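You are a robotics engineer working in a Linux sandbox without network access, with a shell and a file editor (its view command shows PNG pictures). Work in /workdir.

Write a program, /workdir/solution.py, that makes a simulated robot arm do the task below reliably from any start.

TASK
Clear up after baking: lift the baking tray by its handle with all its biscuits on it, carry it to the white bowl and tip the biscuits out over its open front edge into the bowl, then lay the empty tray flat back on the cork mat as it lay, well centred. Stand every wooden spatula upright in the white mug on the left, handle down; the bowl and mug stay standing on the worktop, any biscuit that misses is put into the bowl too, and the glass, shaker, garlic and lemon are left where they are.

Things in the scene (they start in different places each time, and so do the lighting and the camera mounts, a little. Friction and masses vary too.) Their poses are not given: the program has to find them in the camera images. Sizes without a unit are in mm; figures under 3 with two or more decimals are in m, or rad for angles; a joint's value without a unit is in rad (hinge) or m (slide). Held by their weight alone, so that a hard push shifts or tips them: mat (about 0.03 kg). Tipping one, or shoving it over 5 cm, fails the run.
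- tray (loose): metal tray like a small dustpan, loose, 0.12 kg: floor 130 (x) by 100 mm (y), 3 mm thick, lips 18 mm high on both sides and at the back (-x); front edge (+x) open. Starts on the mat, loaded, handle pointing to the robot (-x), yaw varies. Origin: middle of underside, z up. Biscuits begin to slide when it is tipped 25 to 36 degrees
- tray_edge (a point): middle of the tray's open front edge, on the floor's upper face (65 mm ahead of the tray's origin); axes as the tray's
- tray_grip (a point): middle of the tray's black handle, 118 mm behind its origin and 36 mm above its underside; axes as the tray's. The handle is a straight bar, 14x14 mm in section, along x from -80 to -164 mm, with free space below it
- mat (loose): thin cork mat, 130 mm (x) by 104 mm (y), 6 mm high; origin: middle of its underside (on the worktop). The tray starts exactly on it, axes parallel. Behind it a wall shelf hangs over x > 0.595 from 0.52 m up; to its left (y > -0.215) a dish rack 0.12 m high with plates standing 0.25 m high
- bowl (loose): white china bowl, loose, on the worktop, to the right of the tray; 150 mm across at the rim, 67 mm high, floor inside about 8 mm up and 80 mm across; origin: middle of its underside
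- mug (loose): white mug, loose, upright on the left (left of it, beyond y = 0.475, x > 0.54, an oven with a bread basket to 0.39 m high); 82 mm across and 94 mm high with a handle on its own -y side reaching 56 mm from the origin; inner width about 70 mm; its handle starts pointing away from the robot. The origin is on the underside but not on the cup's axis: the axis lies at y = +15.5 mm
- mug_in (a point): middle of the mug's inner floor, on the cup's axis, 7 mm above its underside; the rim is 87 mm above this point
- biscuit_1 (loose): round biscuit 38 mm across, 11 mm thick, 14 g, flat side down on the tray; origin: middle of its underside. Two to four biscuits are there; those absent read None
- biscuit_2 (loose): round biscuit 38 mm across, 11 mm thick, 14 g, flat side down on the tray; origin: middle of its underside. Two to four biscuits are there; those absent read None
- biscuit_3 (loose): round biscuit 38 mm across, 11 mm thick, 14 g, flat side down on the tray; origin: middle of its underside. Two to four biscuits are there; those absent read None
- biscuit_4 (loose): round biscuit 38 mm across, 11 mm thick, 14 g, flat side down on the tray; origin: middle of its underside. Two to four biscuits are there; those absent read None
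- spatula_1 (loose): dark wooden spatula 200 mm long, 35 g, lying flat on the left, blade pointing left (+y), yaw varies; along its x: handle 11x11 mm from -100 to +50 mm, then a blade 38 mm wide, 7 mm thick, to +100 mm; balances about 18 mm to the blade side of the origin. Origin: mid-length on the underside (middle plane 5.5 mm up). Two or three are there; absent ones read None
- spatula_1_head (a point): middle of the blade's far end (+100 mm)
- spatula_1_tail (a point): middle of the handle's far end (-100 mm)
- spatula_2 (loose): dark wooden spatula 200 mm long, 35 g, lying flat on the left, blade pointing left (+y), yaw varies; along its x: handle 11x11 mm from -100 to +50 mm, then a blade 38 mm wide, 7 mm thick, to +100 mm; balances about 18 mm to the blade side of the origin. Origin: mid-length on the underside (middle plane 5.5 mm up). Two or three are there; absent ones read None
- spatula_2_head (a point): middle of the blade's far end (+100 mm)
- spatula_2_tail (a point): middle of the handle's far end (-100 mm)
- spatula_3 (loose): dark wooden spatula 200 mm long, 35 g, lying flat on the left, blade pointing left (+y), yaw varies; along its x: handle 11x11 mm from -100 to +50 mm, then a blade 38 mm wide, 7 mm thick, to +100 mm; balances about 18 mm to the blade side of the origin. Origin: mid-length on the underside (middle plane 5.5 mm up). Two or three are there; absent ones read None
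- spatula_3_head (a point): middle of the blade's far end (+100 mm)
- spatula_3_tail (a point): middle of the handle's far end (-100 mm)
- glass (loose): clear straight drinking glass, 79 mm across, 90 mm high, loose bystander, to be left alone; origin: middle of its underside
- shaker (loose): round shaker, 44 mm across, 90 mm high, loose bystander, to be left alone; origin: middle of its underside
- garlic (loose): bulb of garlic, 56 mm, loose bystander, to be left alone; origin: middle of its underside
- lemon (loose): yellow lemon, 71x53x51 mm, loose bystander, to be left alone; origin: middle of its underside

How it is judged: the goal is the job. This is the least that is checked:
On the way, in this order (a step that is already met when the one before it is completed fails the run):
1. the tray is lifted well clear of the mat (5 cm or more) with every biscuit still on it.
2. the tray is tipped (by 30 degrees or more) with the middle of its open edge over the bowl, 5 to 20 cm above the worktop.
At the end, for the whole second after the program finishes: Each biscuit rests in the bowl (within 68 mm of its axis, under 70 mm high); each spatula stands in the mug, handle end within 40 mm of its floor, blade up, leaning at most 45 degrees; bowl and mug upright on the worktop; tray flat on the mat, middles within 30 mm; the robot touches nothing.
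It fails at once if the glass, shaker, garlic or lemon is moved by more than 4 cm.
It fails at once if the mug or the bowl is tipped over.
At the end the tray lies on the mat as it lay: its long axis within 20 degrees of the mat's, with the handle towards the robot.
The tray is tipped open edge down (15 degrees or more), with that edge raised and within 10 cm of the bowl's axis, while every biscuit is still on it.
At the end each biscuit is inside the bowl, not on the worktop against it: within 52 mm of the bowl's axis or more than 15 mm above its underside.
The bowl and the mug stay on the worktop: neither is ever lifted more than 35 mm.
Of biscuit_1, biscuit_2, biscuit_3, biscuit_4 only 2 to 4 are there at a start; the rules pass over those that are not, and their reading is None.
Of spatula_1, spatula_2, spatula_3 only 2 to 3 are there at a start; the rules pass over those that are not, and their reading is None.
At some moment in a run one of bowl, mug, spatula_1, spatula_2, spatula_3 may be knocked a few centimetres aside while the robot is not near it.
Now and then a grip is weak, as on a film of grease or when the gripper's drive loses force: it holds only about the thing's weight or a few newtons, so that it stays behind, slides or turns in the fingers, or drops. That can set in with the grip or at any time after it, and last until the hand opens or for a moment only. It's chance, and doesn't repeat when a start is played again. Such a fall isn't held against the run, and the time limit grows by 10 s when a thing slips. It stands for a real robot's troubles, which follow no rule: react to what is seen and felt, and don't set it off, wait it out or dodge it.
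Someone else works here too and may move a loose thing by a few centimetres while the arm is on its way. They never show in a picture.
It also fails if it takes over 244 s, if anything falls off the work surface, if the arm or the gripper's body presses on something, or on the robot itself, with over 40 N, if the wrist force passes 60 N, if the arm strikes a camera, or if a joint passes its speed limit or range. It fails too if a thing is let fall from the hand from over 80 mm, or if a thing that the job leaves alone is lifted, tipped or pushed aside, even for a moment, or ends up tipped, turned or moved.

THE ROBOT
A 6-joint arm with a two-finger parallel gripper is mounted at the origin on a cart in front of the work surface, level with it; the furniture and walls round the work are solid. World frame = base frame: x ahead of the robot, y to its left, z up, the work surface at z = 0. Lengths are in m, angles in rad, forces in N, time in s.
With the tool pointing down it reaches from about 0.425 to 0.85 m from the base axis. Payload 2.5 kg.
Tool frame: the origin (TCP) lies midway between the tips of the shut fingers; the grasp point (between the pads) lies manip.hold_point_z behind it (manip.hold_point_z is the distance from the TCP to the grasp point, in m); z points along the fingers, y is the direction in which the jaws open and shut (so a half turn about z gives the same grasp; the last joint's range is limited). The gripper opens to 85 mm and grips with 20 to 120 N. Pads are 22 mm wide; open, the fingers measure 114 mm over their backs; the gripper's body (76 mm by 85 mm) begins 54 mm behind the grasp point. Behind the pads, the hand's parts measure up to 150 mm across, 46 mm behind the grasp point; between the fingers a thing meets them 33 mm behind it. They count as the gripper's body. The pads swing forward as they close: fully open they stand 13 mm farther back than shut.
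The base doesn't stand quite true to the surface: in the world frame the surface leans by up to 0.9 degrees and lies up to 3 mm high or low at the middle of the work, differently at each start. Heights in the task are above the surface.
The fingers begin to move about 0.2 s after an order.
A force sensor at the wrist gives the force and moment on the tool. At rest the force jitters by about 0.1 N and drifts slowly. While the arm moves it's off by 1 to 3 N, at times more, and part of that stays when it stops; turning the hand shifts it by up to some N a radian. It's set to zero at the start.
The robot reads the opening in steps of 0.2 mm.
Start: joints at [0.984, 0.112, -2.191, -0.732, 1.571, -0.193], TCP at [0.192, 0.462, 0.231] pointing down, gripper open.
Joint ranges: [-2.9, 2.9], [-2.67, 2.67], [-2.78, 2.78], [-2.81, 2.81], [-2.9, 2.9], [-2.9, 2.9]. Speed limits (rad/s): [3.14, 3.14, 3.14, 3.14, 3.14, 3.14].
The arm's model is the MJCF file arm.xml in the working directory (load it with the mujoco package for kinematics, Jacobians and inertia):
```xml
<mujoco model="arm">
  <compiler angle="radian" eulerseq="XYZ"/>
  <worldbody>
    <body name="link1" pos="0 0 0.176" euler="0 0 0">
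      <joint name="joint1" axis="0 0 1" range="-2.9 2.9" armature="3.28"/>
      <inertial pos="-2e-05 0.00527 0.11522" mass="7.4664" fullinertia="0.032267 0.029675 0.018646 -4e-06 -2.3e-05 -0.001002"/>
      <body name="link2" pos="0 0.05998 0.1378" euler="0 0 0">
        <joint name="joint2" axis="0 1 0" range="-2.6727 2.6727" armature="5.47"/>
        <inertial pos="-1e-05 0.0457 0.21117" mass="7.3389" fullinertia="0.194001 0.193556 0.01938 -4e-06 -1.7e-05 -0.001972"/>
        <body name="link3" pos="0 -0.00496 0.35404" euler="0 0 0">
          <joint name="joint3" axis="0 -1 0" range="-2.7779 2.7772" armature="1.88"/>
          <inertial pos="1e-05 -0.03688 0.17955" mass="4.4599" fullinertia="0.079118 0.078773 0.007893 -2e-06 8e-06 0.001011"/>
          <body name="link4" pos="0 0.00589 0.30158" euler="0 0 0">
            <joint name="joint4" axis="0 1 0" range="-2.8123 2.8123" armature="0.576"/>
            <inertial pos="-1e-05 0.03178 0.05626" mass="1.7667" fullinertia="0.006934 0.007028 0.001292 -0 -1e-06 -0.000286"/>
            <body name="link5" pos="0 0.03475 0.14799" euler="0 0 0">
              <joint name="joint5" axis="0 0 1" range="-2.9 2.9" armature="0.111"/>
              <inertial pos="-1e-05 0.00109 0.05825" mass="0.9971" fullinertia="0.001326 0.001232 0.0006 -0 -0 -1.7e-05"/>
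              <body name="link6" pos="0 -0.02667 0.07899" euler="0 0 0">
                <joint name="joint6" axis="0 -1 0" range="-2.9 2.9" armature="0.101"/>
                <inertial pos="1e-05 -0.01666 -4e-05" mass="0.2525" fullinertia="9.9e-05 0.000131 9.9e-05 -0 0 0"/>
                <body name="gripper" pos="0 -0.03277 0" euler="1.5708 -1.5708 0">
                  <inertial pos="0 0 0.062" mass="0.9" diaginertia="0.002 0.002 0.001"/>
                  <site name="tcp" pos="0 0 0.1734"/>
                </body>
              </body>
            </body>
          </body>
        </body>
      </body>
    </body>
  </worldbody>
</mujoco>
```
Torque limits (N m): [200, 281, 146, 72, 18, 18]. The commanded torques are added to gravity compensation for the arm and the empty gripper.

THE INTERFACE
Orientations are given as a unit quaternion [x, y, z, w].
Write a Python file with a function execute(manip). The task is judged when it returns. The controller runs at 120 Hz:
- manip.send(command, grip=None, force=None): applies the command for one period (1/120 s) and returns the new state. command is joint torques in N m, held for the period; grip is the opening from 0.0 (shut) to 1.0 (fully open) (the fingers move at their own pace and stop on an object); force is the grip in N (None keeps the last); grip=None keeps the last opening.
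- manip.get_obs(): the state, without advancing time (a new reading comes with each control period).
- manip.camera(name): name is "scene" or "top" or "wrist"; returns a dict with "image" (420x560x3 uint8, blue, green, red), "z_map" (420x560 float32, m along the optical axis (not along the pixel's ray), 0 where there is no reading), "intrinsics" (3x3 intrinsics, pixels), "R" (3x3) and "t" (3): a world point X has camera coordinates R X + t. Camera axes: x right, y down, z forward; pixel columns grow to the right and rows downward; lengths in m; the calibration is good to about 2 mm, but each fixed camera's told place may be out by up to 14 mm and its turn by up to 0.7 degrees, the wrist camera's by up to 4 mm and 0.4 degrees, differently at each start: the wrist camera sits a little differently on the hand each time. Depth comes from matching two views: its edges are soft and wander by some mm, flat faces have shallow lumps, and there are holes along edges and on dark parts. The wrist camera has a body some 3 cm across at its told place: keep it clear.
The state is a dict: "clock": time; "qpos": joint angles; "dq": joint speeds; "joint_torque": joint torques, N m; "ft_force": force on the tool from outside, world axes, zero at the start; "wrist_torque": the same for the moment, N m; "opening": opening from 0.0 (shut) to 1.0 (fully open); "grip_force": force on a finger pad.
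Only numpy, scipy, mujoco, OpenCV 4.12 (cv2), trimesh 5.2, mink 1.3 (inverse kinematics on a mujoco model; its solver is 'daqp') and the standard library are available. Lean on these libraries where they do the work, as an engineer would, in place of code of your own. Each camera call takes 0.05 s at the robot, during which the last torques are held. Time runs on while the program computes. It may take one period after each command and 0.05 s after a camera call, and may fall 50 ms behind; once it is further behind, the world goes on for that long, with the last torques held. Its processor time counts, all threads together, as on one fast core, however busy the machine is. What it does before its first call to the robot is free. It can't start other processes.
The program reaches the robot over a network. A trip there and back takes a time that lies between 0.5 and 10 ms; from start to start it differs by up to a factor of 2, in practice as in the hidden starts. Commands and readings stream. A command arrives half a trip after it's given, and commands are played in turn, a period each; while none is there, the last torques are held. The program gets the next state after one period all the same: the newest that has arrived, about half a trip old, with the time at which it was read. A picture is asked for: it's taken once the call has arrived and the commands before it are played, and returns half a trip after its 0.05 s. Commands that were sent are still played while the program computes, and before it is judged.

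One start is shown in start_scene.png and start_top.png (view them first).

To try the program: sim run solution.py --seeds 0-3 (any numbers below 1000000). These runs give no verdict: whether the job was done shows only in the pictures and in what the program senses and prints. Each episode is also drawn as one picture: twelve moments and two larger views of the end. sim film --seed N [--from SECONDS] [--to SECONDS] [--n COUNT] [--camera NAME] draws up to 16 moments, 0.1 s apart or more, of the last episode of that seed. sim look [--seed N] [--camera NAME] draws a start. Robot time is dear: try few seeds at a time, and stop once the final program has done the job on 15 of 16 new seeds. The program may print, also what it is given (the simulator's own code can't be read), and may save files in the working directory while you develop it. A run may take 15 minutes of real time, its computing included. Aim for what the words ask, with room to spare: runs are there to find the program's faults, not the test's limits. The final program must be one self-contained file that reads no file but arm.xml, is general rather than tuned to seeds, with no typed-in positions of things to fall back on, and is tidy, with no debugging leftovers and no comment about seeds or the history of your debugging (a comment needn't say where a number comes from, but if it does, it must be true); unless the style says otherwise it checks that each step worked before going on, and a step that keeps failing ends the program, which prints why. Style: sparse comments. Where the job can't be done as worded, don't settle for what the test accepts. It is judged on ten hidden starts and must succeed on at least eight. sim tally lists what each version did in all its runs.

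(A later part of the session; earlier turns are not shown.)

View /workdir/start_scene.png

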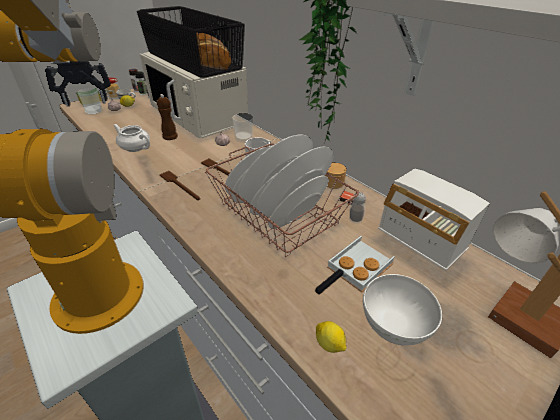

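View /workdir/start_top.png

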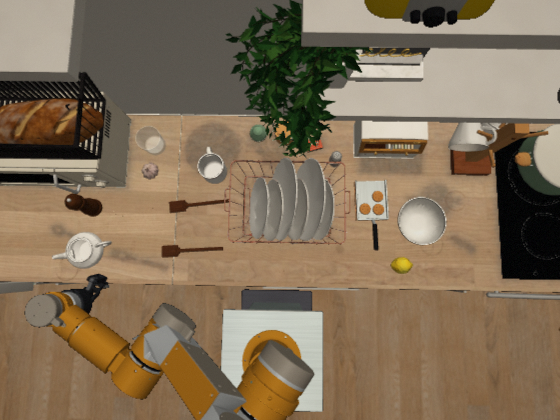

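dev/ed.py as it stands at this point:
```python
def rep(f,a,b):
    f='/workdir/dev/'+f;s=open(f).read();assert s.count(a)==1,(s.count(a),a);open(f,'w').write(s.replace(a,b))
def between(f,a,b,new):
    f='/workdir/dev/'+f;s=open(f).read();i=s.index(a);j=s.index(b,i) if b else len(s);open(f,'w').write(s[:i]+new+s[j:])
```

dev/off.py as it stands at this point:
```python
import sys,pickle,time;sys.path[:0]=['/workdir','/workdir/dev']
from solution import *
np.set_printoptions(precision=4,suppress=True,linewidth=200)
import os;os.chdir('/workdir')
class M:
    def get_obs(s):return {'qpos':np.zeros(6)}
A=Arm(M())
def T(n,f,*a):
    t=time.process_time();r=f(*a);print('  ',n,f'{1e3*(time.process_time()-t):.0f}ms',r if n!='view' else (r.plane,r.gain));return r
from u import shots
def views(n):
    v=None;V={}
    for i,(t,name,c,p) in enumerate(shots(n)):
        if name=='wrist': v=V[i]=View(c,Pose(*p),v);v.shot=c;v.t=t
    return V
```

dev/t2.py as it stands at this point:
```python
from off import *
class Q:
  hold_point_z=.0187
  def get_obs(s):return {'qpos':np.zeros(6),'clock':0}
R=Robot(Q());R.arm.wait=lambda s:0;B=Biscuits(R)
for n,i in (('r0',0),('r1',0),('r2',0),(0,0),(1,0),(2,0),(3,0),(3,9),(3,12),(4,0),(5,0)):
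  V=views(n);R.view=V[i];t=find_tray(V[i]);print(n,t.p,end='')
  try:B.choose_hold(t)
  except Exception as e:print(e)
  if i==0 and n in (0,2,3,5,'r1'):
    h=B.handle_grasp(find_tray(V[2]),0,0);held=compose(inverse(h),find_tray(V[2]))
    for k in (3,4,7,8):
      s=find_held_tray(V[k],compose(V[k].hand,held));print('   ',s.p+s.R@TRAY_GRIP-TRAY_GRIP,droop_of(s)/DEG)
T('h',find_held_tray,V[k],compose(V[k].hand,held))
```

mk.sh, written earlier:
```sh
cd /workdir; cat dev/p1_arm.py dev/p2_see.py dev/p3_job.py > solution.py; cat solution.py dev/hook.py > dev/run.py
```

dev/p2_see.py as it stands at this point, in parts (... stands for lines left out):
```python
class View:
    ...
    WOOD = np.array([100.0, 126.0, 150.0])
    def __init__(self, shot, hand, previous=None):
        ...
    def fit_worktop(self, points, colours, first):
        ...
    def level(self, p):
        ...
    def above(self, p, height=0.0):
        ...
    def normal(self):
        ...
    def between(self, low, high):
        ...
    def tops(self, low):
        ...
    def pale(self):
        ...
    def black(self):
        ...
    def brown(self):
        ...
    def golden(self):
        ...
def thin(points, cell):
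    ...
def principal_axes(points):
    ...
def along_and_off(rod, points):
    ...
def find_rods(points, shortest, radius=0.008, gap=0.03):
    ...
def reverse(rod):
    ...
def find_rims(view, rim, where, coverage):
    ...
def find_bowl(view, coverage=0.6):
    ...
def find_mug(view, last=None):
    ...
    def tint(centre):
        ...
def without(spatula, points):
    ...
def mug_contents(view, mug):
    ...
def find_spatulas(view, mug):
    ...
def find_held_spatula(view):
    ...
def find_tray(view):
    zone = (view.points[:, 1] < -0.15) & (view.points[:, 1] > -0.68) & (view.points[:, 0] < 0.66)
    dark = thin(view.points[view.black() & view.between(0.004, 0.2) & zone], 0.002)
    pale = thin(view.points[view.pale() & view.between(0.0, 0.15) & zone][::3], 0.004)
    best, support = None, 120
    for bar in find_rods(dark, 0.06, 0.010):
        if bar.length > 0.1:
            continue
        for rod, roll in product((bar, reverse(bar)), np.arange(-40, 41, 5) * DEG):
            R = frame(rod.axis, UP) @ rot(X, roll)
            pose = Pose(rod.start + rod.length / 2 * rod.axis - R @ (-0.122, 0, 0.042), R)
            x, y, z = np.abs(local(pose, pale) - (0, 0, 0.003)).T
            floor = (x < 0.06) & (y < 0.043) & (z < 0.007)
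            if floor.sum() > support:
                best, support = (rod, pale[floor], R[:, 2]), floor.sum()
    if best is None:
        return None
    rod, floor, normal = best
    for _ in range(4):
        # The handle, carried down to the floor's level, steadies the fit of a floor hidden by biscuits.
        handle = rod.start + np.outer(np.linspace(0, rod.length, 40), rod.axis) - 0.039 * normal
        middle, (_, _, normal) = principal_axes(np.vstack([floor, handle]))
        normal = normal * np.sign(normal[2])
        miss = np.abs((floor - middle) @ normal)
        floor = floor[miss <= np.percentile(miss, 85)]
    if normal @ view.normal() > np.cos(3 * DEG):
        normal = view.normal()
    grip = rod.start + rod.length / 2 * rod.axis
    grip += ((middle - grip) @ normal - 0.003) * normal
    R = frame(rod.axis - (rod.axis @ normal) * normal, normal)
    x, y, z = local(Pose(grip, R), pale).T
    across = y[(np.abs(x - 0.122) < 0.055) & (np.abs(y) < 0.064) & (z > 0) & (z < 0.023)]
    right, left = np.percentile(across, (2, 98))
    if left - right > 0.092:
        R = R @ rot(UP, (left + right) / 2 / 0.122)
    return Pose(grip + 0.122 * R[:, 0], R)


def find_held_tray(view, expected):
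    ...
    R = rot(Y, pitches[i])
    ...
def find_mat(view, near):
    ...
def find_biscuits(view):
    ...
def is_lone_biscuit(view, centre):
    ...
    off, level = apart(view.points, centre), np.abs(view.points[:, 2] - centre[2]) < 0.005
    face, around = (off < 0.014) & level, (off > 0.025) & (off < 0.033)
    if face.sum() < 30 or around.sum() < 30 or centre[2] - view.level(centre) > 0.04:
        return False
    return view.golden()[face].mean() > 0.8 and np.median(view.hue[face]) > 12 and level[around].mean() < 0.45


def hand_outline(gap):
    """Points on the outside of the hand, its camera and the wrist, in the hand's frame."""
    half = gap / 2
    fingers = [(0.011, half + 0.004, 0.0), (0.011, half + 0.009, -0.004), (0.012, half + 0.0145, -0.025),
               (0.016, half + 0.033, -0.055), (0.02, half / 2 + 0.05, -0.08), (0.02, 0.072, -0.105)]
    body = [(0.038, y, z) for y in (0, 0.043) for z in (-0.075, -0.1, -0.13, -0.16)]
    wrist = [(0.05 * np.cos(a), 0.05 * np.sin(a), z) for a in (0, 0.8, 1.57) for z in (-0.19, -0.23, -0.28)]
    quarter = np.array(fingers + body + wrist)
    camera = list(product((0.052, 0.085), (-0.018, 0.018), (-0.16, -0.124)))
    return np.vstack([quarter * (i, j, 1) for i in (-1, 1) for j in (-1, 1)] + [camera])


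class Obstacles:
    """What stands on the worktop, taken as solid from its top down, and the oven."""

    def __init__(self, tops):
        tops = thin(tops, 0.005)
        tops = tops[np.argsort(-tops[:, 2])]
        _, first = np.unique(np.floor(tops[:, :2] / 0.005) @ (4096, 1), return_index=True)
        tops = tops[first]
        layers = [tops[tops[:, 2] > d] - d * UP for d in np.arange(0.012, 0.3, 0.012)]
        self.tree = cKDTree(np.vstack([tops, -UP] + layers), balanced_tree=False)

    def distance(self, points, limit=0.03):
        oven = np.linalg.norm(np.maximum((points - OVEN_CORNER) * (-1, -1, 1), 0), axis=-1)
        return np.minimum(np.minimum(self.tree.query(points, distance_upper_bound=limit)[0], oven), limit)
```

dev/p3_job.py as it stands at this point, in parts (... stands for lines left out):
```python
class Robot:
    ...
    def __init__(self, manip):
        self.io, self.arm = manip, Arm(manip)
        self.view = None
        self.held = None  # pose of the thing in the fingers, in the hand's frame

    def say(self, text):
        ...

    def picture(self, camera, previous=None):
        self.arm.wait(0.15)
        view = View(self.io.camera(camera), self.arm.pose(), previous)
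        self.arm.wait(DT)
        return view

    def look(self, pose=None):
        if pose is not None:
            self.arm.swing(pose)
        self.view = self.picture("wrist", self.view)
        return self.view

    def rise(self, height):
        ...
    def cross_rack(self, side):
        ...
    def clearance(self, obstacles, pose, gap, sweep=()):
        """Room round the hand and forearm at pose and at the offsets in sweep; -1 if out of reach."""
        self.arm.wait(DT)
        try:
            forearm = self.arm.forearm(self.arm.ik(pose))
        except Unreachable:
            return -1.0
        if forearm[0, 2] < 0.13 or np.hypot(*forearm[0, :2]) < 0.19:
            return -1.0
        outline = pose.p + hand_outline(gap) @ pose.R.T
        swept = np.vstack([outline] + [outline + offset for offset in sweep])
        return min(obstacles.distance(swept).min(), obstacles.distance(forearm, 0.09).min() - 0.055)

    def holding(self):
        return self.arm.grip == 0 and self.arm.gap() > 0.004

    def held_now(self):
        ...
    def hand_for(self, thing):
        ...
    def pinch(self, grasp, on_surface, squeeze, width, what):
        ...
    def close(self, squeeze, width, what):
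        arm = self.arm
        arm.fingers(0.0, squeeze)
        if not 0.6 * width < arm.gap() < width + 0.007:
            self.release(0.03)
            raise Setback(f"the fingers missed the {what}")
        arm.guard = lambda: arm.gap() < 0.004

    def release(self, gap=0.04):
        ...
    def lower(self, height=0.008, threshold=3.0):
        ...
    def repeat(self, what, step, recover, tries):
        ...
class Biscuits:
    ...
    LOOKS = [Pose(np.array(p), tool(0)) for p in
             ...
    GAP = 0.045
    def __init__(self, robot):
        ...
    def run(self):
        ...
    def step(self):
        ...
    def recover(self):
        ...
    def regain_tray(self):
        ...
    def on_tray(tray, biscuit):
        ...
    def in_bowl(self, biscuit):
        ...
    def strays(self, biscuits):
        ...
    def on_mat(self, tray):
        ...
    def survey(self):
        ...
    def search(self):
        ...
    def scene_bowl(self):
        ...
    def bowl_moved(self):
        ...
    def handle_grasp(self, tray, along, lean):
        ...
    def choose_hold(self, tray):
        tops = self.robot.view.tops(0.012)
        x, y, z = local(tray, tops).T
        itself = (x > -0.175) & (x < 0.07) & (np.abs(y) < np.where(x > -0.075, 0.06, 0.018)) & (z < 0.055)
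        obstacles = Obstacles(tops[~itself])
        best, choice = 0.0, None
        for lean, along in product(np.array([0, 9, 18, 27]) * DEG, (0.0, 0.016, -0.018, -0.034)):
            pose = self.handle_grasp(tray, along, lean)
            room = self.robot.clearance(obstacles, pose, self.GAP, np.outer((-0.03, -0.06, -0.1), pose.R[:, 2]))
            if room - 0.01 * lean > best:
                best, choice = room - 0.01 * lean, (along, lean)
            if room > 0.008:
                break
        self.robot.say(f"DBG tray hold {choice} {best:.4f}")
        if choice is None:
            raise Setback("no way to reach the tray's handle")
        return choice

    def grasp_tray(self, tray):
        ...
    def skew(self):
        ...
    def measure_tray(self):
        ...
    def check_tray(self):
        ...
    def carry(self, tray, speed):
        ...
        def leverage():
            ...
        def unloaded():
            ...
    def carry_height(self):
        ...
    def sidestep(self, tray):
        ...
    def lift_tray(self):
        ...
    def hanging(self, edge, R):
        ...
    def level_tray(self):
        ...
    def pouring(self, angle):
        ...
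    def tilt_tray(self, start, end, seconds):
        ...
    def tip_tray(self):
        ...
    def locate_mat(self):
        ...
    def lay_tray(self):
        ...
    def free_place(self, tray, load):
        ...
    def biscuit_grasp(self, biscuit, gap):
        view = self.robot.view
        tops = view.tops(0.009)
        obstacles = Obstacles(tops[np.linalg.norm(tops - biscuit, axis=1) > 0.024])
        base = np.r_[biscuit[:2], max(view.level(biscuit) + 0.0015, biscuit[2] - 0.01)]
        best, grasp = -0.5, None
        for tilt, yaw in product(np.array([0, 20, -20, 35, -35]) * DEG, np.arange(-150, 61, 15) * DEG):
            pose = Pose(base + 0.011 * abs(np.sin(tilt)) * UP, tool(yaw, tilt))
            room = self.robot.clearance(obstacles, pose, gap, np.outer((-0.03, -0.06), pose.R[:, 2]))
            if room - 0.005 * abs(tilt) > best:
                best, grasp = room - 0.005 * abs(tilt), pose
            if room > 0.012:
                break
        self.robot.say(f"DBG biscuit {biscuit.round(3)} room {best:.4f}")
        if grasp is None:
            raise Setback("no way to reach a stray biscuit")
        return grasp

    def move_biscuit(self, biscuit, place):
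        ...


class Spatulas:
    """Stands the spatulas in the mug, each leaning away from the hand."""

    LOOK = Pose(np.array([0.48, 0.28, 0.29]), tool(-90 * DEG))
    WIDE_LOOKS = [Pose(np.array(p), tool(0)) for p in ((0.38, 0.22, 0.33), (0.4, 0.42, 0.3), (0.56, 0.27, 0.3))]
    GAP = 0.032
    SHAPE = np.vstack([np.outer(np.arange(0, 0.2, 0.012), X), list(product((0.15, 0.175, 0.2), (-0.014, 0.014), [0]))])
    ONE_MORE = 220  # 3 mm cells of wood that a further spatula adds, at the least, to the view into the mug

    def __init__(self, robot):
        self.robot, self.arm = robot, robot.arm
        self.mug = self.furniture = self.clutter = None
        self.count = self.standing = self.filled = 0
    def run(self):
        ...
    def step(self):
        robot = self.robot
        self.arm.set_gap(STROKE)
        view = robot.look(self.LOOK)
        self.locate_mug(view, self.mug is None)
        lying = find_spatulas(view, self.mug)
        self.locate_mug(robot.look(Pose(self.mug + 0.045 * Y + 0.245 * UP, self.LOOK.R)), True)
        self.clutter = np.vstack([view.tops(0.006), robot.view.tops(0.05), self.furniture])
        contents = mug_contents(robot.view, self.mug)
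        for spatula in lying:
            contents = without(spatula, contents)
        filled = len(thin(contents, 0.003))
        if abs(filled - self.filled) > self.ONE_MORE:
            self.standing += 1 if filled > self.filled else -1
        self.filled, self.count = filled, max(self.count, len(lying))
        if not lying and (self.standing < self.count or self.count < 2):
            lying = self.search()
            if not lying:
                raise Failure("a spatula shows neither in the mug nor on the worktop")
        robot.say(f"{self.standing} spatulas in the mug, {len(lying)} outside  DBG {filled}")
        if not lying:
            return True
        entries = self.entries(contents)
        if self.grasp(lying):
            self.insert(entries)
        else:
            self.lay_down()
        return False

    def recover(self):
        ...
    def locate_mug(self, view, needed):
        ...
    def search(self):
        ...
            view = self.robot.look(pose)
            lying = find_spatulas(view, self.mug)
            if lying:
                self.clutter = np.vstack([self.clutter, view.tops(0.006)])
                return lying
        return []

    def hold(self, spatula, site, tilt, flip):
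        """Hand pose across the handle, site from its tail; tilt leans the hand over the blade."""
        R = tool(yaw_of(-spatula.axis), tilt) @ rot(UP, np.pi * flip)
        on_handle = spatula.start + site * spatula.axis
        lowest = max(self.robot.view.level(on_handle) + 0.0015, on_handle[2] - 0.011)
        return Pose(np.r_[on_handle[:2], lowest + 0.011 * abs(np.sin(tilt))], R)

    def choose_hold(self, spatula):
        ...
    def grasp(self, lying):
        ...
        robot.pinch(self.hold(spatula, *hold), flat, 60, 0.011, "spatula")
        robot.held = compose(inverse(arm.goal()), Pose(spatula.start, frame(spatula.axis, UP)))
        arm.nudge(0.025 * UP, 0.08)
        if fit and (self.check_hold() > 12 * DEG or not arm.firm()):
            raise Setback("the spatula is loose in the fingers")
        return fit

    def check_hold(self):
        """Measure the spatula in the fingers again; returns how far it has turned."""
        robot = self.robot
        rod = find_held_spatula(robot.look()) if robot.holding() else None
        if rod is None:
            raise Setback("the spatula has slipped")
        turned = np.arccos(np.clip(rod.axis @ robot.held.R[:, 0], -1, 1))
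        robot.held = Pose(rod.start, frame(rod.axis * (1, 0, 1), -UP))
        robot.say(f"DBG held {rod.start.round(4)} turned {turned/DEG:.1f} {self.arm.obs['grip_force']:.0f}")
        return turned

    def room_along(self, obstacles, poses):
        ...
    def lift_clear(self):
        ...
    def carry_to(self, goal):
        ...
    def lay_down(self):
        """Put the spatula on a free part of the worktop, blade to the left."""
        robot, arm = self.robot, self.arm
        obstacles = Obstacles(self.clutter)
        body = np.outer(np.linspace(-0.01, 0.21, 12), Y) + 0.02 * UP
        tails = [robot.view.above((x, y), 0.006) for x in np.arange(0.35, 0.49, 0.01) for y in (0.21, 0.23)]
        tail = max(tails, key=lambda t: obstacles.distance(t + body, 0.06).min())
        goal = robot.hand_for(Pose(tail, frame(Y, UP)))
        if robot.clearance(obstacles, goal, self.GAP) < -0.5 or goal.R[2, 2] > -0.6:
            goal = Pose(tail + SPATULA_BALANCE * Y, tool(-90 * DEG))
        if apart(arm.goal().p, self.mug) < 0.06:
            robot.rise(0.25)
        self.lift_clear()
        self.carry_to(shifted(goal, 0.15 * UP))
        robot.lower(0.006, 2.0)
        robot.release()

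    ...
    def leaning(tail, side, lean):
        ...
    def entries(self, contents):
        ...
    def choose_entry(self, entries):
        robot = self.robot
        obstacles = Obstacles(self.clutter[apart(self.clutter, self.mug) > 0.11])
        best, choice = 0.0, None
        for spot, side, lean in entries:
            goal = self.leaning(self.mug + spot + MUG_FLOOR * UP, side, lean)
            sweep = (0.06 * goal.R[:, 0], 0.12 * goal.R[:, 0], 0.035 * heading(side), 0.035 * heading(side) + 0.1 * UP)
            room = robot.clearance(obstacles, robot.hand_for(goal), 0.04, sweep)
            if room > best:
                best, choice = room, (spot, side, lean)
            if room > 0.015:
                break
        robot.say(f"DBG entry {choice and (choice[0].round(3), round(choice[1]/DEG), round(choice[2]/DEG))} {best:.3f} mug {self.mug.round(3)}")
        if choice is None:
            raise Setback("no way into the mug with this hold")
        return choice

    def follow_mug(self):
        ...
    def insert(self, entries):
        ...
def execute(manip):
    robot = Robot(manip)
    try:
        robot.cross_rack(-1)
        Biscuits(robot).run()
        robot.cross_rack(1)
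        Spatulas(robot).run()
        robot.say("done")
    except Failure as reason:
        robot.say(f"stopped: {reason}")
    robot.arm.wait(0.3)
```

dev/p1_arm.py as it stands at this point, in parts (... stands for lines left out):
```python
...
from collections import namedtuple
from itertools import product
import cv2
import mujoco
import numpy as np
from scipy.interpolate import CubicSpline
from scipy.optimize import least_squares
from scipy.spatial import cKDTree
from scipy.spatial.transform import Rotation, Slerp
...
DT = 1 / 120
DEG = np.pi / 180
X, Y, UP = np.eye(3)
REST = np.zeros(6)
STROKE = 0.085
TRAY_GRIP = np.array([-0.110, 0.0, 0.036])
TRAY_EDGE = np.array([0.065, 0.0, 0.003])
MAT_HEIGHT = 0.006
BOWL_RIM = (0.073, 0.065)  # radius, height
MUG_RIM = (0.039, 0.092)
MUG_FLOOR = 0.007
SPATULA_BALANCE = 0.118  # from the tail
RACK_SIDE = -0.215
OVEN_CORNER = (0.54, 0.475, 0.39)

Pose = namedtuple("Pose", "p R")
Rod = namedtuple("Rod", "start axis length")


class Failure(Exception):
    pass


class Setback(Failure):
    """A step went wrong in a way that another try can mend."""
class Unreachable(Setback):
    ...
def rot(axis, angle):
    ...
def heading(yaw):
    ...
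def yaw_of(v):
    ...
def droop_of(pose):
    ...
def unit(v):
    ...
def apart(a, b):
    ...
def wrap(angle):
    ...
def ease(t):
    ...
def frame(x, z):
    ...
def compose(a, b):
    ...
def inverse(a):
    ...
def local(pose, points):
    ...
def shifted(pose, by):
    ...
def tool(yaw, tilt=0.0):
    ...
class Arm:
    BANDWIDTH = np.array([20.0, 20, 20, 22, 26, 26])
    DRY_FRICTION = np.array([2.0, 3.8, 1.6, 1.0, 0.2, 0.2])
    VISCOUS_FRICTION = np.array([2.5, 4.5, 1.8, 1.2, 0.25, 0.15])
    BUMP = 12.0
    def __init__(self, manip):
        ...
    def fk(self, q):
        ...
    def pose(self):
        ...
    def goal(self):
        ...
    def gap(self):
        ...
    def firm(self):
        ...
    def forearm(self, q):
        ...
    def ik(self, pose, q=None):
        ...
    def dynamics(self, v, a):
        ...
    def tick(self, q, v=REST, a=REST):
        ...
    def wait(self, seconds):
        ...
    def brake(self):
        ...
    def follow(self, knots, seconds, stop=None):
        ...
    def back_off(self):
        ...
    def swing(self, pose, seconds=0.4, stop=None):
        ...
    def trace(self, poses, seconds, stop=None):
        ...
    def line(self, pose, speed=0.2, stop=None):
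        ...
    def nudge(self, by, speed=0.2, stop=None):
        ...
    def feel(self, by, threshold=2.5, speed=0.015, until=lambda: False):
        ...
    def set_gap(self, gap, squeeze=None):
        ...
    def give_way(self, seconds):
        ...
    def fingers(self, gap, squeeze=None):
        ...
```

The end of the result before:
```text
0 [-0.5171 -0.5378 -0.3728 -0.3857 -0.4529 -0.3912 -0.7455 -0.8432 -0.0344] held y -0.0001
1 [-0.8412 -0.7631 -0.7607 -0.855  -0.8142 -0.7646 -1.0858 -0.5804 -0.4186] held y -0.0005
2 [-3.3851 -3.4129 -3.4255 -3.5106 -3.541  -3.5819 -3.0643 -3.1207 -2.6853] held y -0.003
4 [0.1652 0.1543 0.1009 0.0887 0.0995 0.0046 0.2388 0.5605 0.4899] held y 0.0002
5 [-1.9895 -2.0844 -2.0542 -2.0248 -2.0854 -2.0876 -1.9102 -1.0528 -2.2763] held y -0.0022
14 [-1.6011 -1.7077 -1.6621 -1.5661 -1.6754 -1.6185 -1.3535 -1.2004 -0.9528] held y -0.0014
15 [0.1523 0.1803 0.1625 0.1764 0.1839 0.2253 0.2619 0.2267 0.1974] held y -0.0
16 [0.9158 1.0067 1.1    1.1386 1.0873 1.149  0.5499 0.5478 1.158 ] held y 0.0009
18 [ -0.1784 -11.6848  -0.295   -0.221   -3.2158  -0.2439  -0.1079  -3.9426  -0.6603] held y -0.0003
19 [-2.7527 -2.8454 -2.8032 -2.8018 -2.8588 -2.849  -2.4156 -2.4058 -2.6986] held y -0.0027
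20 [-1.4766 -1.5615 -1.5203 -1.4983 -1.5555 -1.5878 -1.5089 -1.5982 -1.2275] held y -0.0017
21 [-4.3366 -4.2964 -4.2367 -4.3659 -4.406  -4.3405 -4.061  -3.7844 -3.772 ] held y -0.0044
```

```bash
cd /workdir/dev; python - <<'E'
from ed import *
between('p2_see.py',"def hand_outline","class Obstacles",'''def hand_outline(gap):
    """Points on the outside of the hand, its camera and the wrist, in the hand's frame."""
    half = gap / 2
    back = (0, 0.025, 0.055, 0.08, 0.1, 0.115)
    thick = (0.011, 0.012, 0.016, 0.018, 0.018, 0.018)
    wide = (half + 0.007, half + 0.0145, half + 0.033, half / 2 + 0.052, 0.07, 0.068)
    z = np.linspace(0, 0.115, 13)
    edge = np.column_stack([np.interp(z, back, thick), np.interp(z, back, wide), -z])
    body = list(product([0.038], (0, 0.022, 0.043), (-0.075, -0.1, -0.13, -0.16)))
    wrist = [0.05 * heading(a) + z * UP for a in (0, 0.8, 1.57) for z in (-0.19, -0.23, -0.28)]
    quarter = np.vstack([edge, edge * (0, 1, 1), [(0.011, half, 0)], body, wrist])
    camera = list(product((0.052, 0.085), (-0.018, 0.018), (-0.16, -0.124)))
    return np.vstack([quarter * (i, j, 1) for i in (-1, 1) for j in (-1, 1)] + [camera])


def mug_solid(mug):
    return mug + [r * heading(a) + 0.094 * UP for r in (0.015, 0.028, 0.04) for a in np.arange(0, 360, 8) * DEG]


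def finger_offset(view):
    """How far aside the wrist camera sees the middle between the open fingers."""
    x, y, z = local(view.hand, view.points).T
    pads = (np.abs(x) < 0.018) & (np.abs(np.abs(y) - 0.05) < 0.02) & (np.abs(z + 0.035) < 0.015)
    return (np.median(y[pads & (y > 0)]) + np.median(y[pads & (y < 0)])) / 2


''')
rep('p2_see.py',"np.arange(0.012, 0.3, 0.012)","np.arange(0.008, 0.2, 0.008)")
rep('p2_see.py',"if normal @ view.normal() > np.cos(3 * DEG):","if normal @ view.normal() > np.cos(10 * DEG) and np.median(floor[:, 2] - view.level(floor)) < 0.013:")
rep('p2_see.py',"    grip += ((middle - grip) @ normal - 0.003) * normal","    grip += (np.median((floor - grip) @ normal) - 0.003) * normal")
rep('p3_job.py',"""        view = View(self.io.camera(camera), self.arm.pose(), previous)
""","""        shot, hand = self.io.camera(camera), self.arm.pose()
        if camera == "wrist":
            shot["t"] = shot["t"] + shot["R"] @ hand.R[:, 1] * self.camera_offset
        view = View(shot, hand, previous)
""")
rep('p3_job.py',"        self.view = None\n","        self.view, self.camera_offset = None, 0.0\n")
rep('p3_job.py',"    def look(self","""    def calibrate(self):
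        self.camera_offset = np.clip(finger_offset(self.picture("wrist")), -0.007, 0.007)

    def look(self""")
rep('p3_job.py',"        robot.cross_rack(-1)\n","        robot.calibrate()\n        robot.cross_rack(-1)\n")
rep('p3_job.py',"""        return min(obstacles.distance(swept).min(), obstacles.distance(forearm, 0.09).min() - 0.055)
""","""        gaps = obstacles.distance(swept)
        # Distances stop at zero, so overlap is told by how many points are close.
        room = gaps.min() - 0.0002 * np.sum(gaps < 0.005)
        return min(room, obstacles.distance(forearm, 0.09).min() - 0.055)
""")
rep('p3_job.py',"self.arm.gap() > 0.004","self.arm.gap() > 0.003")
rep('p3_job.py',"arm.gap() < 0.004","arm.gap() < 0.003")
rep('p3_job.py',"if not 0.6 * width < arm.gap()","if not width - 0.007 < arm.gap()")
rep('p3_job.py',"best, choice = 0.0, None\n        for lean, along","best, choice = -0.003, None\n        for lean, along")
rep('p3_job.py',"best, grasp = -0.5, None","best, grasp = -0.008, None")
rep('p3_job.py',"    GAP = 0.032\n","    GAP = 0.027\n")
rep('p3_job.py',"robot.view.tops(0.05), self.furniture])","robot.view.tops(0.05), mug_solid(self.mug), self.furniture])")
between('p3_job.py',"    def hold(self","    def check_hold",'''    def hand_on(self, spatula, hold):
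        R = tool(yaw_of(-spatula.axis), hold.tilt) @ rot(UP, np.pi * hold.flip)
        site = spatula.start + hold.site * spatula.axis
        lowest = max(self.robot.view.level(site) + 0.0015, site[2] - 0.011)
        return Pose(np.r_[site[:2], lowest + 0.011 * abs(np.sin(hold.tilt))], R)

    def holds(self):
        """Holds in order of preference; those not fit for the mug serve to move a spatula into the open."""
        for tilt, site in product((30, 40, 22, 48), (SPATULA_BALANCE, 0.132, 0.104, 0.09)):
            yield Hold(site, tilt * DEG, False, 0.011, True)
        for site, tilt, flip in product((SPATULA_BALANCE, 0.178, 0.085, 0.06, 0.04, 0.02), (0, 20, 35, -20), (False, True)):
            yield Hold(site, tilt * DEG, flip, 0.038 if site > 0.15 else 0.011, False)

    def choose_hold(self, spatula):
        obstacles = Obstacles(without(spatula, self.clutter))
        best, choice = -0.004, None
        for hold in self.holds():
            pose = self.hand_on(spatula, hold)
            sweep = np.outer((-0.02, -0.045, -0.08, -0.125), pose.R[:, 2])
            room = self.robot.clearance(obstacles, pose, hold.width + self.PLAY, sweep)
            if room > best + 0.001:
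                best, choice = room, hold
            if best > (0.009 if hold.fit else 0.007):
                break
        return best, choice

    def grasp(self, lying):
        """Pick up the handiest spatula; True if the hold will do for the mug."""
        robot, arm = self.robot, self.arm
        choices = []
        for spatula in sorted(lying, key=lambda s: apart(s.start + 0.1 * s.axis, self.mug)):
            room, hold = self.choose_hold(spatula)
            if hold is not None:
                choices.append((min(room, 0.009) + 0.003 * hold.fit, hold, spatula))
                if hold.fit and room > 0.009:
                    break
        if not choices:
            raise Setback("no way to reach a spatula")
        score, hold, spatula = max(choices, key=lambda choice: choice[0])
        robot.say(f"DBG hold {score:.4f} {np.round(hold, 3)} {spatula.start.round(3)} {spatula.axis.round(2)}")
        self.clutter = without(spatula, self.clutter)
        arm.set_gap(hold.width + self.PLAY)
        pose = self.hand_on(spatula, hold)
        above = shifted(pose, -0.125 * pose.R[:, 2])
        arm.swing(Pose(np.r_[above.p[:2], 0.23], above.R))
        arm.line(above, 0.15)
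        spatula = self.look_again(spatula, hold)
        site = spatula.start + hold.site * spatula.axis
        robot.pinch(self.hand_on(spatula, hold), site[2] - robot.view.level(site) < 0.015, 60, hold.width, "spatula")
        robot.held = compose(inverse(arm.goal()), Pose(spatula.start, frame(spatula.axis, UP)))
        arm.nudge(0.025 * UP, 0.08)
        if hold.fit and (self.check_hold() > 12 * DEG or not arm.firm()):
            raise Setback("the spatula is loose in the fingers")
        return hold.fit

    def look_again(self, spatula, hold):
        view = self.robot.look()
        mug = find_mug(view, self.mug)
        if mug is not None and apart(mug, self.mug) > 0.015:
            raise Setback("the mug has moved")
        site = spatula.start + hold.site * spatula.axis
        for seen in find_spatulas(view, self.mug):
            if apart(seen.start + hold.site * seen.axis, site) < 0.01 and seen.axis @ spatula.axis > 0.98:
                self.robot.say(f"DBG refined {apart(seen.start + hold.site * seen.axis, site):.4f}")
                return seen
        # The fingers may hide part of it: enough that the spot to be gripped is still wood.
        if np.sum(apart(view.points[view.brown() & ~view.own], site) < 0.005) < 20:
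            raise Setback("the spatula is no longer where it was")
        return spatula

''')
rep('p3_job.py',"    GAP = 0.027\n","    PLAY = 0.016\n")
rep('p3_job.py',"robot.clearance(obstacles, goal, self.GAP)","robot.clearance(obstacles, goal, 0.04)")
rep('p1_arm.py','Rod = namedtuple("Rod", "start axis length")\n','Rod = namedtuple("Rod", "start axis length")\nHold = namedtuple("Hold", "site tilt flip width fit")  # site: from the tail; tilt: hand over the blade\n')
E
sh mk.sh; cat > t3.py <<'E'
from off import *
class Q:
  hold_point_z=.0187
  def get_obs(s):return {'qpos':np.zeros(6),'clock':0}
R=Robot(Q());R.arm.wait=lambda s:0;S=Spatulas(R)
for n in (21,20,18,19,16,17,14,15,5,2):
  V=views(n);ks=list(V);fur=[v for v in V.values() if apart(v.hand.p,.47*heading(.7))<.01][0].tops(.105);seen=set()
  for a,b in zip(ks,ks[1:]):
    if apart(V[a].hand.p,S.LOOK.p)<.005:
      m=find_mug(V[b]);
      if m is None: continue
      S.mug=m;R.view=V[b];S.clutter=np.vstack([V[a].tops(.006),V[b].tops(.05),mug_solid(m),fur])
      for s in find_spatulas(V[a],m):
        key=tuple((s.start[:2]*40).round())
        if key in seen: continue
        seen.add(key);t=time.process_time();r,h=S.choose_hold(s);print(n,a,m[:2],s.start[:2],s.axis[:2].round(2),round(r,4),h and np.round(h,2),f'{time.process_time()-t:.2f}s')
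E
python t3.py; python t2.py | grep -v '^   '
```

```text
21 18 [0.5896 0.2602] [0.3379 0.1469] [0.05 1.  ] 0.03 [0.12 0.52 0.   0.01 1.  ] 0.01s
21 18 [0.5896 0.2602] [0.464  0.1301] [0.02 1.  ] 0.0077 [0.13 0.52 0.   0.01 1.  ] 0.02s
21 18 [0.5896 0.2602] [0.4758 0.1419] [0.2  0.98] 0.0028 [ 0.12 -0.35  1.    0.01  0.  ] 0.07s
20 15 [0.5904 0.2889] [0.4783 0.1883] [0.08 1.  ] 0.0191 [0.18 0.   0.   0.04 0.  ] 0.03s
20 15 [0.5904 0.2889] [0.3404 0.1727] [-0.01  1.  ] 0.03 [0.12 0.52 0.   0.01 1.  ] 0.01s
20 15 [0.5904 0.2889] [0.4069 0.1623] [0.07 1.  ] 0.03 [0.12 0.52 0.   0.01 1.  ] 0.01s
20 20 [0.5904 0.289 ] [0.3162 0.1805] [-0.18  0.98] 0.03 [0.12 0.52 0.   0.01 1.  ] 0.01s
20 28 [0.5907 0.2888] [0.4795 0.1871] [0.08 1.  ] 0.0191 [0.18 0.   0.   0.04 0.  ] 0.03s
20 31 [0.5904 0.2888] [0.4534 0.1884] [0.12 0.99] 0.0158 [0.12 0.38 0.   0.01 1.  ] 0.01s
18 15 [0.5731 0.2483] [0.3975 0.182 ] [0.13 0.99] 0.0264 [0.12 0.52 0.   0.01 1.  ] 0.01s
18 15 [0.5731 0.2483] [0.4928 0.1619] [-0.06  1.  ] 0.0179 [0.12 0.52 0.   0.01 1.  ] 0.01s
19 15 [0.6023 0.1968] [0.3533 0.1765] [-0.11  0.99] 0.03 [0.12 0.52 0.   0.01 1.  ] 0.01s
19 15 [0.6023 0.1968] [0.4603 0.1578] [0.06 1.  ] 0.0117 [0.12 0.52 0.   0.01 1.  ] 0.01s
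16 1 [0.5814 0.2432] [0.3315 0.1363] [0.06 1.  ] 0.03 [0.12 0.52 0.   0.01 1.  ] 0.01s
16 1 [0.5814 0.2432] [0.4905 0.1628] [-0.04  1.  ] 0.0116 [0.12 0.52 0.   0.01 1.  ] 0.01s
16 1 [0.5814 0.2432] [0.4076 0.19  ] [0.02 1.  ] 0.0284 [0.12 0.52 0.   0.01 1.  ] 0.00s
16 5 [0.5812 0.243 ] [0.4698 0.1458] [-0.38  0.92] 0.007 [0.13 0.52 0.   0.01 1.  ] 0.02s
16 14 [0.5812 0.2429] [0.5607 0.303 ] [-0.61 -0.79] 0.0066 [0.12 0.   0.   0.01 0.  ] 0.07s
17 1 [0.5897 0.2599] [0.3379 0.1469] [0.06 1.  ] 0.03 [0.12 0.52 0.   0.01 1.  ] 0.01s
17 1 [0.5897 0.2599] [0.484  0.1421] [0.1  0.99] 0.0124 [0.06 0.   1.   0.01 0.  ] 0.05s
17 1 [0.5897 0.2599] [0.4134 0.157 ] [0.02 1.  ] 0.0296 [0.12 0.52 0.   0.01 1.  ] 0.01s
17 5 [0.5897 0.26  ] [0.5357 0.4539] [ 0.23 -0.84] 0.0097 [0.08 0.   1.   0.01 0.  ] 0.04s
17 14 [0.5897 0.2601] [0.4989 0.2014] [-0.67  0.74] 0.03 [0.12 0.52 0.   0.01 1.  ] 0.01s
14 1 [0.5761 0.2617] [0.3522 0.1974] [-0.14  0.99] 0.03 [0.12 0.52 0.   0.01 1.  ] 0.01s
14 1 [0.5761 0.2617] [0.3992 0.1773] [0.17 0.99] 0.03 [0.12 0.52 0.   0.01 1.  ] 0.01s
14 11 [0.5763 0.2618] [0.4002 0.4387] [ 0.64 -0.77] 0.0093 [0.1  0.52 0.   0.01 1.  ] 0.01s
15 1 [0.621  0.2639] [0.3299 0.1593] [0.11 0.99] 0.03 [0.12 0.52 0.   0.01 1.  ] 0.01s
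15 1 [0.621  0.2639] [0.4077 0.1814] [0.08 1.  ] 0.03 [0.12 0.52 0.   0.01 1.  ] 0.01s
15 1 [0.621  0.2639] [0.4757 0.1867] [0.11 0.99] 0.0197 [0.09 0.38 0.   0.01 1.  ] 0.01s
15 5 [0.6211 0.2638] [0.5441 0.4219] [-0.04 -1.  ] 0.01 [0.08 0.   0.   0.01 0.  ] 0.04s
15 15 [0.6209 0.264 ] [0.5319 0.443 ] [-0.16 -0.99] 0.0102 [0.09 0.38 0.   0.01 1.  ] 0.02s
15 22 [0.621  0.2638] [0.3522 0.2115] [-0.  1.] 0.03 [0.12 0.52 0.   0.01 1.  ] 0.01s
5 33 [0.5996 0.2183] [0.3031 0.1305] [0.02 1.  ] 0.03 [0.12 0.52 0.   0.01 1.  ] 0.01s
5 33 [0.5996 0.2183] [0.4255 0.1453] [-0.09  1.  ] 0.03 [0.12 0.52 0.   0.01 1.  ] 0.01s
5 33 [0.5996 0.2183] [0.5028 0.1874] [-0.13  0.99] 0.0252 [0.12 0.52 0.   0.01 1.  ] 0.01s
2 16 [0.6036 0.1996] [0.5046 0.1541] [-0.12  0.99] 0.0246 [0.12 0.52 0.   0.01 1.  ] 0.01s
2 16 [0.6036 0.1996] [0.4189 0.1414] [-0.01  1.  ] 0.03 [0.12 0.52 0.   0.01 1.  ] 0.01s
2 22 [0.6039 0.1997] [0.3998 0.1877] [-0.13  0.99] 0.03 [0.12 0.52 0.   0.01 1.  ] 0.01s
2 33 [0.6036 0.1996] [0.4594 0.2312] [0.01 1.  ] 0.009 [0.12 0.52 0.   0.01 1.  ] 0.01s
r0 [ 0.4648 -0.3068  0.0031]   0.0 s  DBG tray hold (0.0, np.float64(0.0)) 0.0300
r1 [ 0.4743 -0.3076  0.001 ]   0.0 s  DBG tray hold (0.0, np.float64(0.0)) 0.0161
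r2 [ 0.5014 -0.3065  0.0087]   0.0 s  DBG tray hold (0.0, np.float64(0.0)) 0.0118
0 [ 0.4744 -0.3079  0.0014]   0.0 s  DBG tray hold (0.0, np.float64(0.0)) 0.0157
1 [ 0.5273 -0.3021  0.0095]   0.0 s  DBG tray hold (0.0, np.float64(0.0)) 0.0100
2 [ 0.4925 -0.29    0.0066]   0.0 s  DBG tray hold (0.0, np.float64(0.0)) 0.0221
3 [ 0.4967 -0.3061  0.012 ]   0.0 s  DBG tray hold (0.0, np.float64(0.0)) 0.0207
3 [ 0.387  -0.3811  0.0681]   0.0 s  DBG tray hold (0.016, np.float64(0.0)) 0.0131
3 [ 0.3765 -0.3294  0.0401]   0.0 s  DBG tray hold None -0.0030
no way to reach the tray's handle
4 [ 0.519  -0.2973 -0.0013]   0.0 s  DBG tray hold (0.0, np.float64(0.0)) 0.0105
5 [ 0.503  -0.2934  0.0057]   0.0 s  DBG tray hold (-0.034, np.float64(0.0)) 0.0085
```

```bash
cd /workdir/dev; sed -i 's/if key in seen: continue/if key in seen and n!=21: continue/; s/for n in (21,20.*/for n in (21,):/' t3.py; python t3.py | tail -8; sed -i 's/best, choice = -0.003, None/best, choice = -0.01, None/' p3_job.py; sh mk.sh; python t2.py | grep '^3'; cd ..; time sim run dev/run.py --seeds 15,17,20,21 > /tmp/a.txt 2>&1;  cat /tmp/a.txt | grep -v "DBG bowl\|refined\|DBG mat\|DBG mug\|DBG held" | sed 's/np.float64//g' | awk '!(/DBG sag/ && $5<3 && $5>-3)'
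```

```text
21 33 [0.5896 0.26  ] [0.4665 0.1305] [0.04 1.  ] 0.0082 [0.13 0.52 0.   0.01 1.  ] 0.02s
21 38 [0.5894 0.2602] [0.48   0.1411] [0.24 0.97] 0.0063 [0.06 0.   1.   0.01 0.  ] 0.07s
21 41 [0.5903 0.2601] [0.4801 0.1416] [0.24 0.97] 0.0068 [0.06 0.   1.   0.01 0.  ] 0.07s
21 44 [0.5906 0.2601] [0.48   0.1419] [0.24 0.97] 0.0069 [0.06 0.   1.   0.01 0.  ] 0.07s
21 47 [0.5911 0.26  ] [0.4801 0.1416] [0.24 0.97] 0.0078 [0.04 0.35 0.   0.01 0.  ] 0.05s
21 50 [0.5912 0.2601] [0.48   0.1414] [0.24 0.97] 0.0085 [0.04 0.35 0.   0.01 0.  ] 0.06s
21 53 [0.5917 0.2599] [0.48   0.1414] [0.24 0.97] 0.0092 [0.04 0.35 0.   0.01 0.  ] 0.06s
21 56 [0.591  0.2599] [0.4803 0.1418] [0.24 0.97] 0.0069 [0.06 0.   1.   0.01 0.  ] 0.07s
3 [ 0.4967 -0.3061  0.012 ]   0.0 s  DBG tray hold (0.0, np.float64(0.0)) 0.0207
3 [ 0.387  -0.3811  0.0681]   0.0 s  DBG tray hold (0.016, np.float64(0.0)) 0.0131
3 [ 0.3765 -0.3294  0.0401]   0.0 s  DBG tray hold (0.016, np.float64(0.47123889803846897)) -0.0045
seed 15: ran (131.34 s, 0.17 s of it while the program computed)
  peaks (forces smoothed over 0.04 s; joint_speed as a share of its limit): {'wrist_N': 8.81, 'joint_speed': 0.7}; upsets: ['spatula_2 knocked at 30.6 s']
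  printed:
       4.2 s  4 biscuits on the tray
       4.2 s  DBG tray [0. 0. 0.] [0. 0. 0.] load 4 strays 0 all 4
       4.6 s  DBG tray hold (0.016, (0.0)) 0.0034
      23.0 s  DBG laid [ 0.     -0.     -0.0007]
      25.6 s  DBG tray [-0.002  0.003  0.   ] [-0. -0.  1.] load 0 strays 0 all 2
      28.6 s  tray on the mat; 2 of 4 biscuits show in the bowl, none outside
      33.7 s  0 spatulas in the mug, 3 outside  DBG 0
      34.5 s  DBG hold 0.0120 [0.118 0.524 0.    0.011 1.   ] [0.334 0.147 0.011] [0.05 1.   0.01]
      39.2 s  DBG touch [-0.0004 -0.0005 -0.0056]
      40.7 s  DBG lift [0.038 0.04  0.04  0.04  0.028]
      41.8 s  DBG entry (array([-0.009,  0.016,  0.   ]), 120, 22) 0.030 mug [0.585 0.26  0.003]
      41.8 s  DBG route 0.040 (0, 0)
      49.4 s  DBG short -0.0014
      56.0 s  1 spatulas in the mug, 2 outside  DBG 1038
      57.1 s  DBG hold 0.0095 [0.132 0.524 0.    0.011 1.   ] [0.459 0.131 0.011] [0.02 1.   0.02]
      61.8 s  DBG touch [-0.0001 -0.0003 -0.0054]
      63.3 s  DBG lift [0.001 0.008 0.001 0.013 0.003]
      64.4 s  DBG entry (array([-0.019,  0.   ,  0.   ]), 120, 16) 0.030 mug [0.585 0.26  0.003]
      64.4 s  DBG route 0.035 (0, 0)
      72.0 s  DBG short -0.0053
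      78.5 s  2 spatulas in the mug, 1 outside  DBG 1671
      78.9 s  DBG hold 0.0090 [0.06  0.    1.    0.011 0.   ] [0.471 0.143 0.012] [0.21 0.98 0.01]
      85.3 s  DBG touch [ 0.0005  0.0002 -0.0043]
      86.6 s  DBG lift [0.004 0.017 0.003 0.013 0.001]
      87.8 s  DBG route 0.040 (0, 0)
      97.8 s  2 spatulas in the mug, 1 outside  DBG 1589
      97.9 s  DBG hold 0.0120 [0.118 0.524 0.    0.011 1.   ] [0.353 0.208 0.011] [0.   1.   0.02]
     102.6 s  DBG touch [-0.0002 -0.0005 -0.0052]
     103.7 s  setback: the grip gave way
     107.5 s  2 spatulas in the mug, 1 outside  DBG 1588
     107.6 s  DBG hold 0.0120 [0.118 0.524 0.    0.011 1.   ] [0.352 0.209 0.011] [0.01 1.   0.01]
     112.4 s  DBG touch [-0.0003 -0.0004 -0.0052]
     113.9 s  DBG lift [0.04 0.04 0.04 0.04 0.04]
     115.0 s  DBG entry (array([0.01 , 0.016, 0.   ]), 135, 8) 0.030 mug [0.585 0.26  0.003]
     115.0 s  DBG route 0.040 (0, 0)
     122.8 s  DBG short -0.0045
     129.6 s  3 spatulas in the mug, 0 outside  DBG 2393
     129.6 s  done
    record 24
seed 17: ran (148.14 s, 0.19 s of it while the program computed)
  peaks (forces smoothed over 0.04 s; joint_speed as a share of its limit): {'wrist_N': 9.41, 'joint_speed': 0.7}; upsets: ['spatula_2 knocked at 42.2 s']
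  printed:
       4.2 s  4 biscuits on the tray
       4.2 s  DBG tray [0. 0. 0.] [0. 0. 0.] load 4 strays 0 all 4
       4.5 s  DBG tray hold (0.0, (0.0)) 0.0251
      22.9 s  DBG laid [-0.     -0.     -0.0005]
      25.6 s  DBG tray [-0.001  0.001 -0.001] [ 0. -0.  1.] load 0 strays 0 all 3
      28.5 s  tray on the mat; 3 of 4 biscuits show in the bowl, none outside
      33.8 s  0 spatulas in the mug, 3 outside  DBG 0
      34.1 s  DBG hold 0.0120 [0.118 0.524 0.    0.011 1.   ] [0.405 0.163 0.013] [0.07 1.   0.01]
      38.7 s  DBG touch [-0.0004 -0.0004 -0.0058]
      40.2 s  DBG lift [0.033 0.04  0.033 0.04  0.007]
      41.3 s  DBG entry (array([-0.015,  0.012,  0.   ]), 135, 22) 0.030 mug [0.589 0.289 0.006]
      41.3 s  DBG route 0.037 (0, 0)
      49.1 s  DBG short -0.0031
      56.0 s  1 spatulas in the mug, 2 outside  DBG 1042
      56.3 s  DBG hold 0.0120 [0.118 0.524 0.    0.011 1.   ] [0.315 0.181 0.014] [-0.18  0.98  0.01]
      61.1 s  DBG touch [-0.0001 -0.0004 -0.0057]
      62.2 s  setback: the grip gave way
      66.1 s  1 spatulas in the mug, 2 outside  DBG 1102
      66.4 s  DBG hold 0.0120 [0.118 0.524 0.    0.011 1.   ] [0.313 0.18  0.014] [-0.18  0.98  0.01]
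      71.3 s  DBG touch [-0.0001 -0.0004 -0.0058]
      72.7 s  setback: the spatula is loose in the fingers
      77.5 s  1 spatulas in the mug, 2 outside  DBG 1083
      77.8 s  DBG hold 0.0120 [0.118 0.524 0.    0.011 1.   ] [0.313 0.179 0.014] [-0.17  0.98  0.01]
      82.6 s  DBG touch [-0.0001 -0.0004 -0.0058]
      84.1 s  DBG lift [0.04 0.04 0.04 0.04 0.04]
      85.2 s  DBG entry (array([0.01 , 0.016, 0.   ]), 135, 8) 0.029 mug [0.589 0.289 0.006]
      85.2 s  DBG route 0.040 (0, 0)
      92.8 s  DBG short -0.0041
      99.6 s  2 spatulas in the mug, 1 outside  DBG 1821
      99.9 s  DBG hold 0.0090 [0.178 0.    0.    0.038 0.   ] [0.477 0.187 0.015] [0.07 1.   0.01]
     104.4 s  DBG touch [ 0.0004  0.0001 -0.0061]
     105.7 s  DBG lift [0.04  0.026 0.04  0.04  0.016]
     106.3 s  setback: the grip gave way
     109.7 s  2 spatulas in the mug, 1 outside  DBG 1782
     110.0 s  DBG hold 0.0090 [0.178 0.    0.    0.038 0.   ] [0.478 0.192 0.014] [0.07 1.   0.02]
     114.5 s  DBG touch [ 0.0004  0.0001 -0.0061]
     115.8 s  DBG lift [0.04  0.022 0.04  0.04  0.02 ]
     116.9 s  DBG route 0.040 (0, 0)
     124.4 s  2 spatulas in the mug, 1 outside  DBG 1786
     124.5 s  DBG hold 0.0120 [0.118 0.524 0.    0.011 1.   ] [0.347 0.21  0.014] [0.01 1.   0.01]
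     129.2 s  DBG touch [-0.0001 -0.0003 -0.0055]
     130.7 s  DBG lift [0.04 0.04 0.04 0.04 0.04]
     131.8 s  DBG entry (array([-0.018, -0.006,  0.   ]), 135, 8) 0.030 mug [0.589 0.289 0.006]
     131.8 s  DBG route 0.040 (0.05, 0)
     139.6 s  DBG short -0.0033
     146.3 s  3 spatulas in the mug, 0 outside  DBG 2405
     146.3 s  done
    record 25
seed 20: ran (78.18 s, 0.12 s of it while the program computed)
  peaks (forces smoothed over 0.04 s; joint_speed as a share of its limit): {'wrist_N': 8.06, 'joint_speed': 0.71}; upsets: ['bowl was moved 26 mm at 4.7 s']
  printed:
       4.2 s  3 biscuits on the tray
       4.2 s  DBG tray [0. 0. 0.] [0. 0. 0.] load 3 strays 0 all 3
       4.5 s  DBG tray hold (0.0, (0.0)) 0.0212
       7.7 s  the bowl has moved
      23.3 s  DBG laid [-0.      0.     -0.0011]
      26.1 s  DBG tray [0.002 0.002 0.   ] [ 0. -0.  1.] load 0 strays 0 all 2
      29.1 s  tray on the mat; 2 of 3 biscuits show in the bowl, none outside
      34.2 s  0 spatulas in the mug, 2 outside  DBG 5
      34.4 s  DBG hold 0.0120 [0.132 0.384 0.    0.011 1.   ] [0.478 0.142 0.009] [ 0.11  0.99 -0.  ]
      38.9 s  DBG touch [-0.0002 -0.0004 -0.0039]
      40.3 s  DBG lift [0.005 0.024 0.004 0.02  0.002]
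      41.5 s  DBG entry (array([-0.009,  0.016,  0.   ]), 120, 22) 0.030 mug [0.578 0.228 0.   ]
      41.5 s  DBG route 0.036 (0.05, 0)
      48.5 s  DBG short 0.0066
      55.0 s  1 spatulas in the mug, 1 outside  DBG 1041
      55.1 s  DBG hold 0.0120 [0.118 0.524 0.    0.011 1.   ] [0.42  0.152 0.008] [-0.05  1.   -0.01]
      59.8 s  DBG touch [-0.0001 -0.0003 -0.0043]
      61.3 s  DBG lift [0.018 0.037 0.017 0.033 0.003]
      62.4 s  DBG entry (array([-0.019,  0.   ,  0.   ]), 120, 16) 0.030 mug [0.578 0.228 0.   ]
      62.4 s  DBG route 0.040 (0, 0)
      70.0 s  DBG short -0.0033
      76.5 s  2 spatulas in the mug, 0 outside  DBG 1604
      76.5 s  done
    record 22
seed 21: ran (85.05 s, 0.16 s of it while the program computed)
  peaks (forces smoothed over 0.04 s; joint_speed as a share of its limit): {'wrist_N': 7.63, 'joint_speed': 0.7}; upsets: ['bowl knocked at 36.3 s']
  printed:
       4.2 s  4 biscuits on the tray
       4.2 s  DBG tray [0. 0. 0.] [0. 0. 0.] load 4 strays 0 all 4
       4.5 s  DBG tray hold (0.0, (0.0)) 0.0087
       8.5 s  setback: the grip gave way
      11.7 s  DBG tray [ 0.001  0.001 -0.001] [ 0. -0.  1.] load 4 strays 0 all 4
      11.7 s  DBG tray hold (0.0, (0.0)) 0.0084
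      30.1 s  DBG laid [-0.     -0.      0.0003]
      32.8 s  DBG tray [-0.     0.001 -0.001] [ 0. -0.  1.] load 0 strays 0 all 3
      35.7 s  tray on the mat; 3 of 4 biscuits show in the bowl, none outside
      40.9 s  0 spatulas in the mug, 2 outside  DBG 0
      41.0 s  DBG hold 0.0120 [0.118 0.524 0.    0.011 1.   ] [0.499 0.17  0.009] [-0.11  0.99 -0.01]
      45.6 s  DBG touch [-0.0002 -0.0003 -0.0033]
      47.1 s  DBG lift [0.022 0.015 0.016 0.017 0.002]
      48.2 s  DBG entry (array([-0.009,  0.016,  0.   ]), 120, 22) 0.030 mug [ 0.581  0.261 -0.002]
      48.2 s  DBG route 0.036 (0, 0)
      55.6 s  DBG short -0.0023
      62.1 s  1 spatulas in the mug, 1 outside  DBG 1051
      62.3 s  DBG hold 0.0120 [0.118 0.524 0.    0.011 1.   ] [0.342 0.147 0.012] [-0.05  1.   -0.01]
      66.9 s  DBG touch [-0.0004 -0.0005 -0.0037]
      68.4 s  DBG lift [0.028 0.04  0.037 0.04  0.016]
      69.5 s  DBG entry (array([-0.019,  0.   ,  0.   ]), 120, 16) 0.030 mug [ 0.581  0.26  -0.002]
      69.5 s  DBG route 0.040 (0, 0)
      76.8 s  DBG short -0.0007
      83.3 s  2 spatulas in the mug, 0 outside  DBG 1582
      83.3 s  done
    record 23
seed 15 drawn, picture: /workdir/pics/film_37_15.png
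seed 17 drawn, picture: /workdir/pics/film_37_17.png
seed 20 drawn, picture: /workdir/pics/film_37_20.png
seed 21 drawn, picture: /workdir/pics/film_37_21.png
4 run

real	5m7.322s
user	0m0.027s
sys	0m0.000s
```

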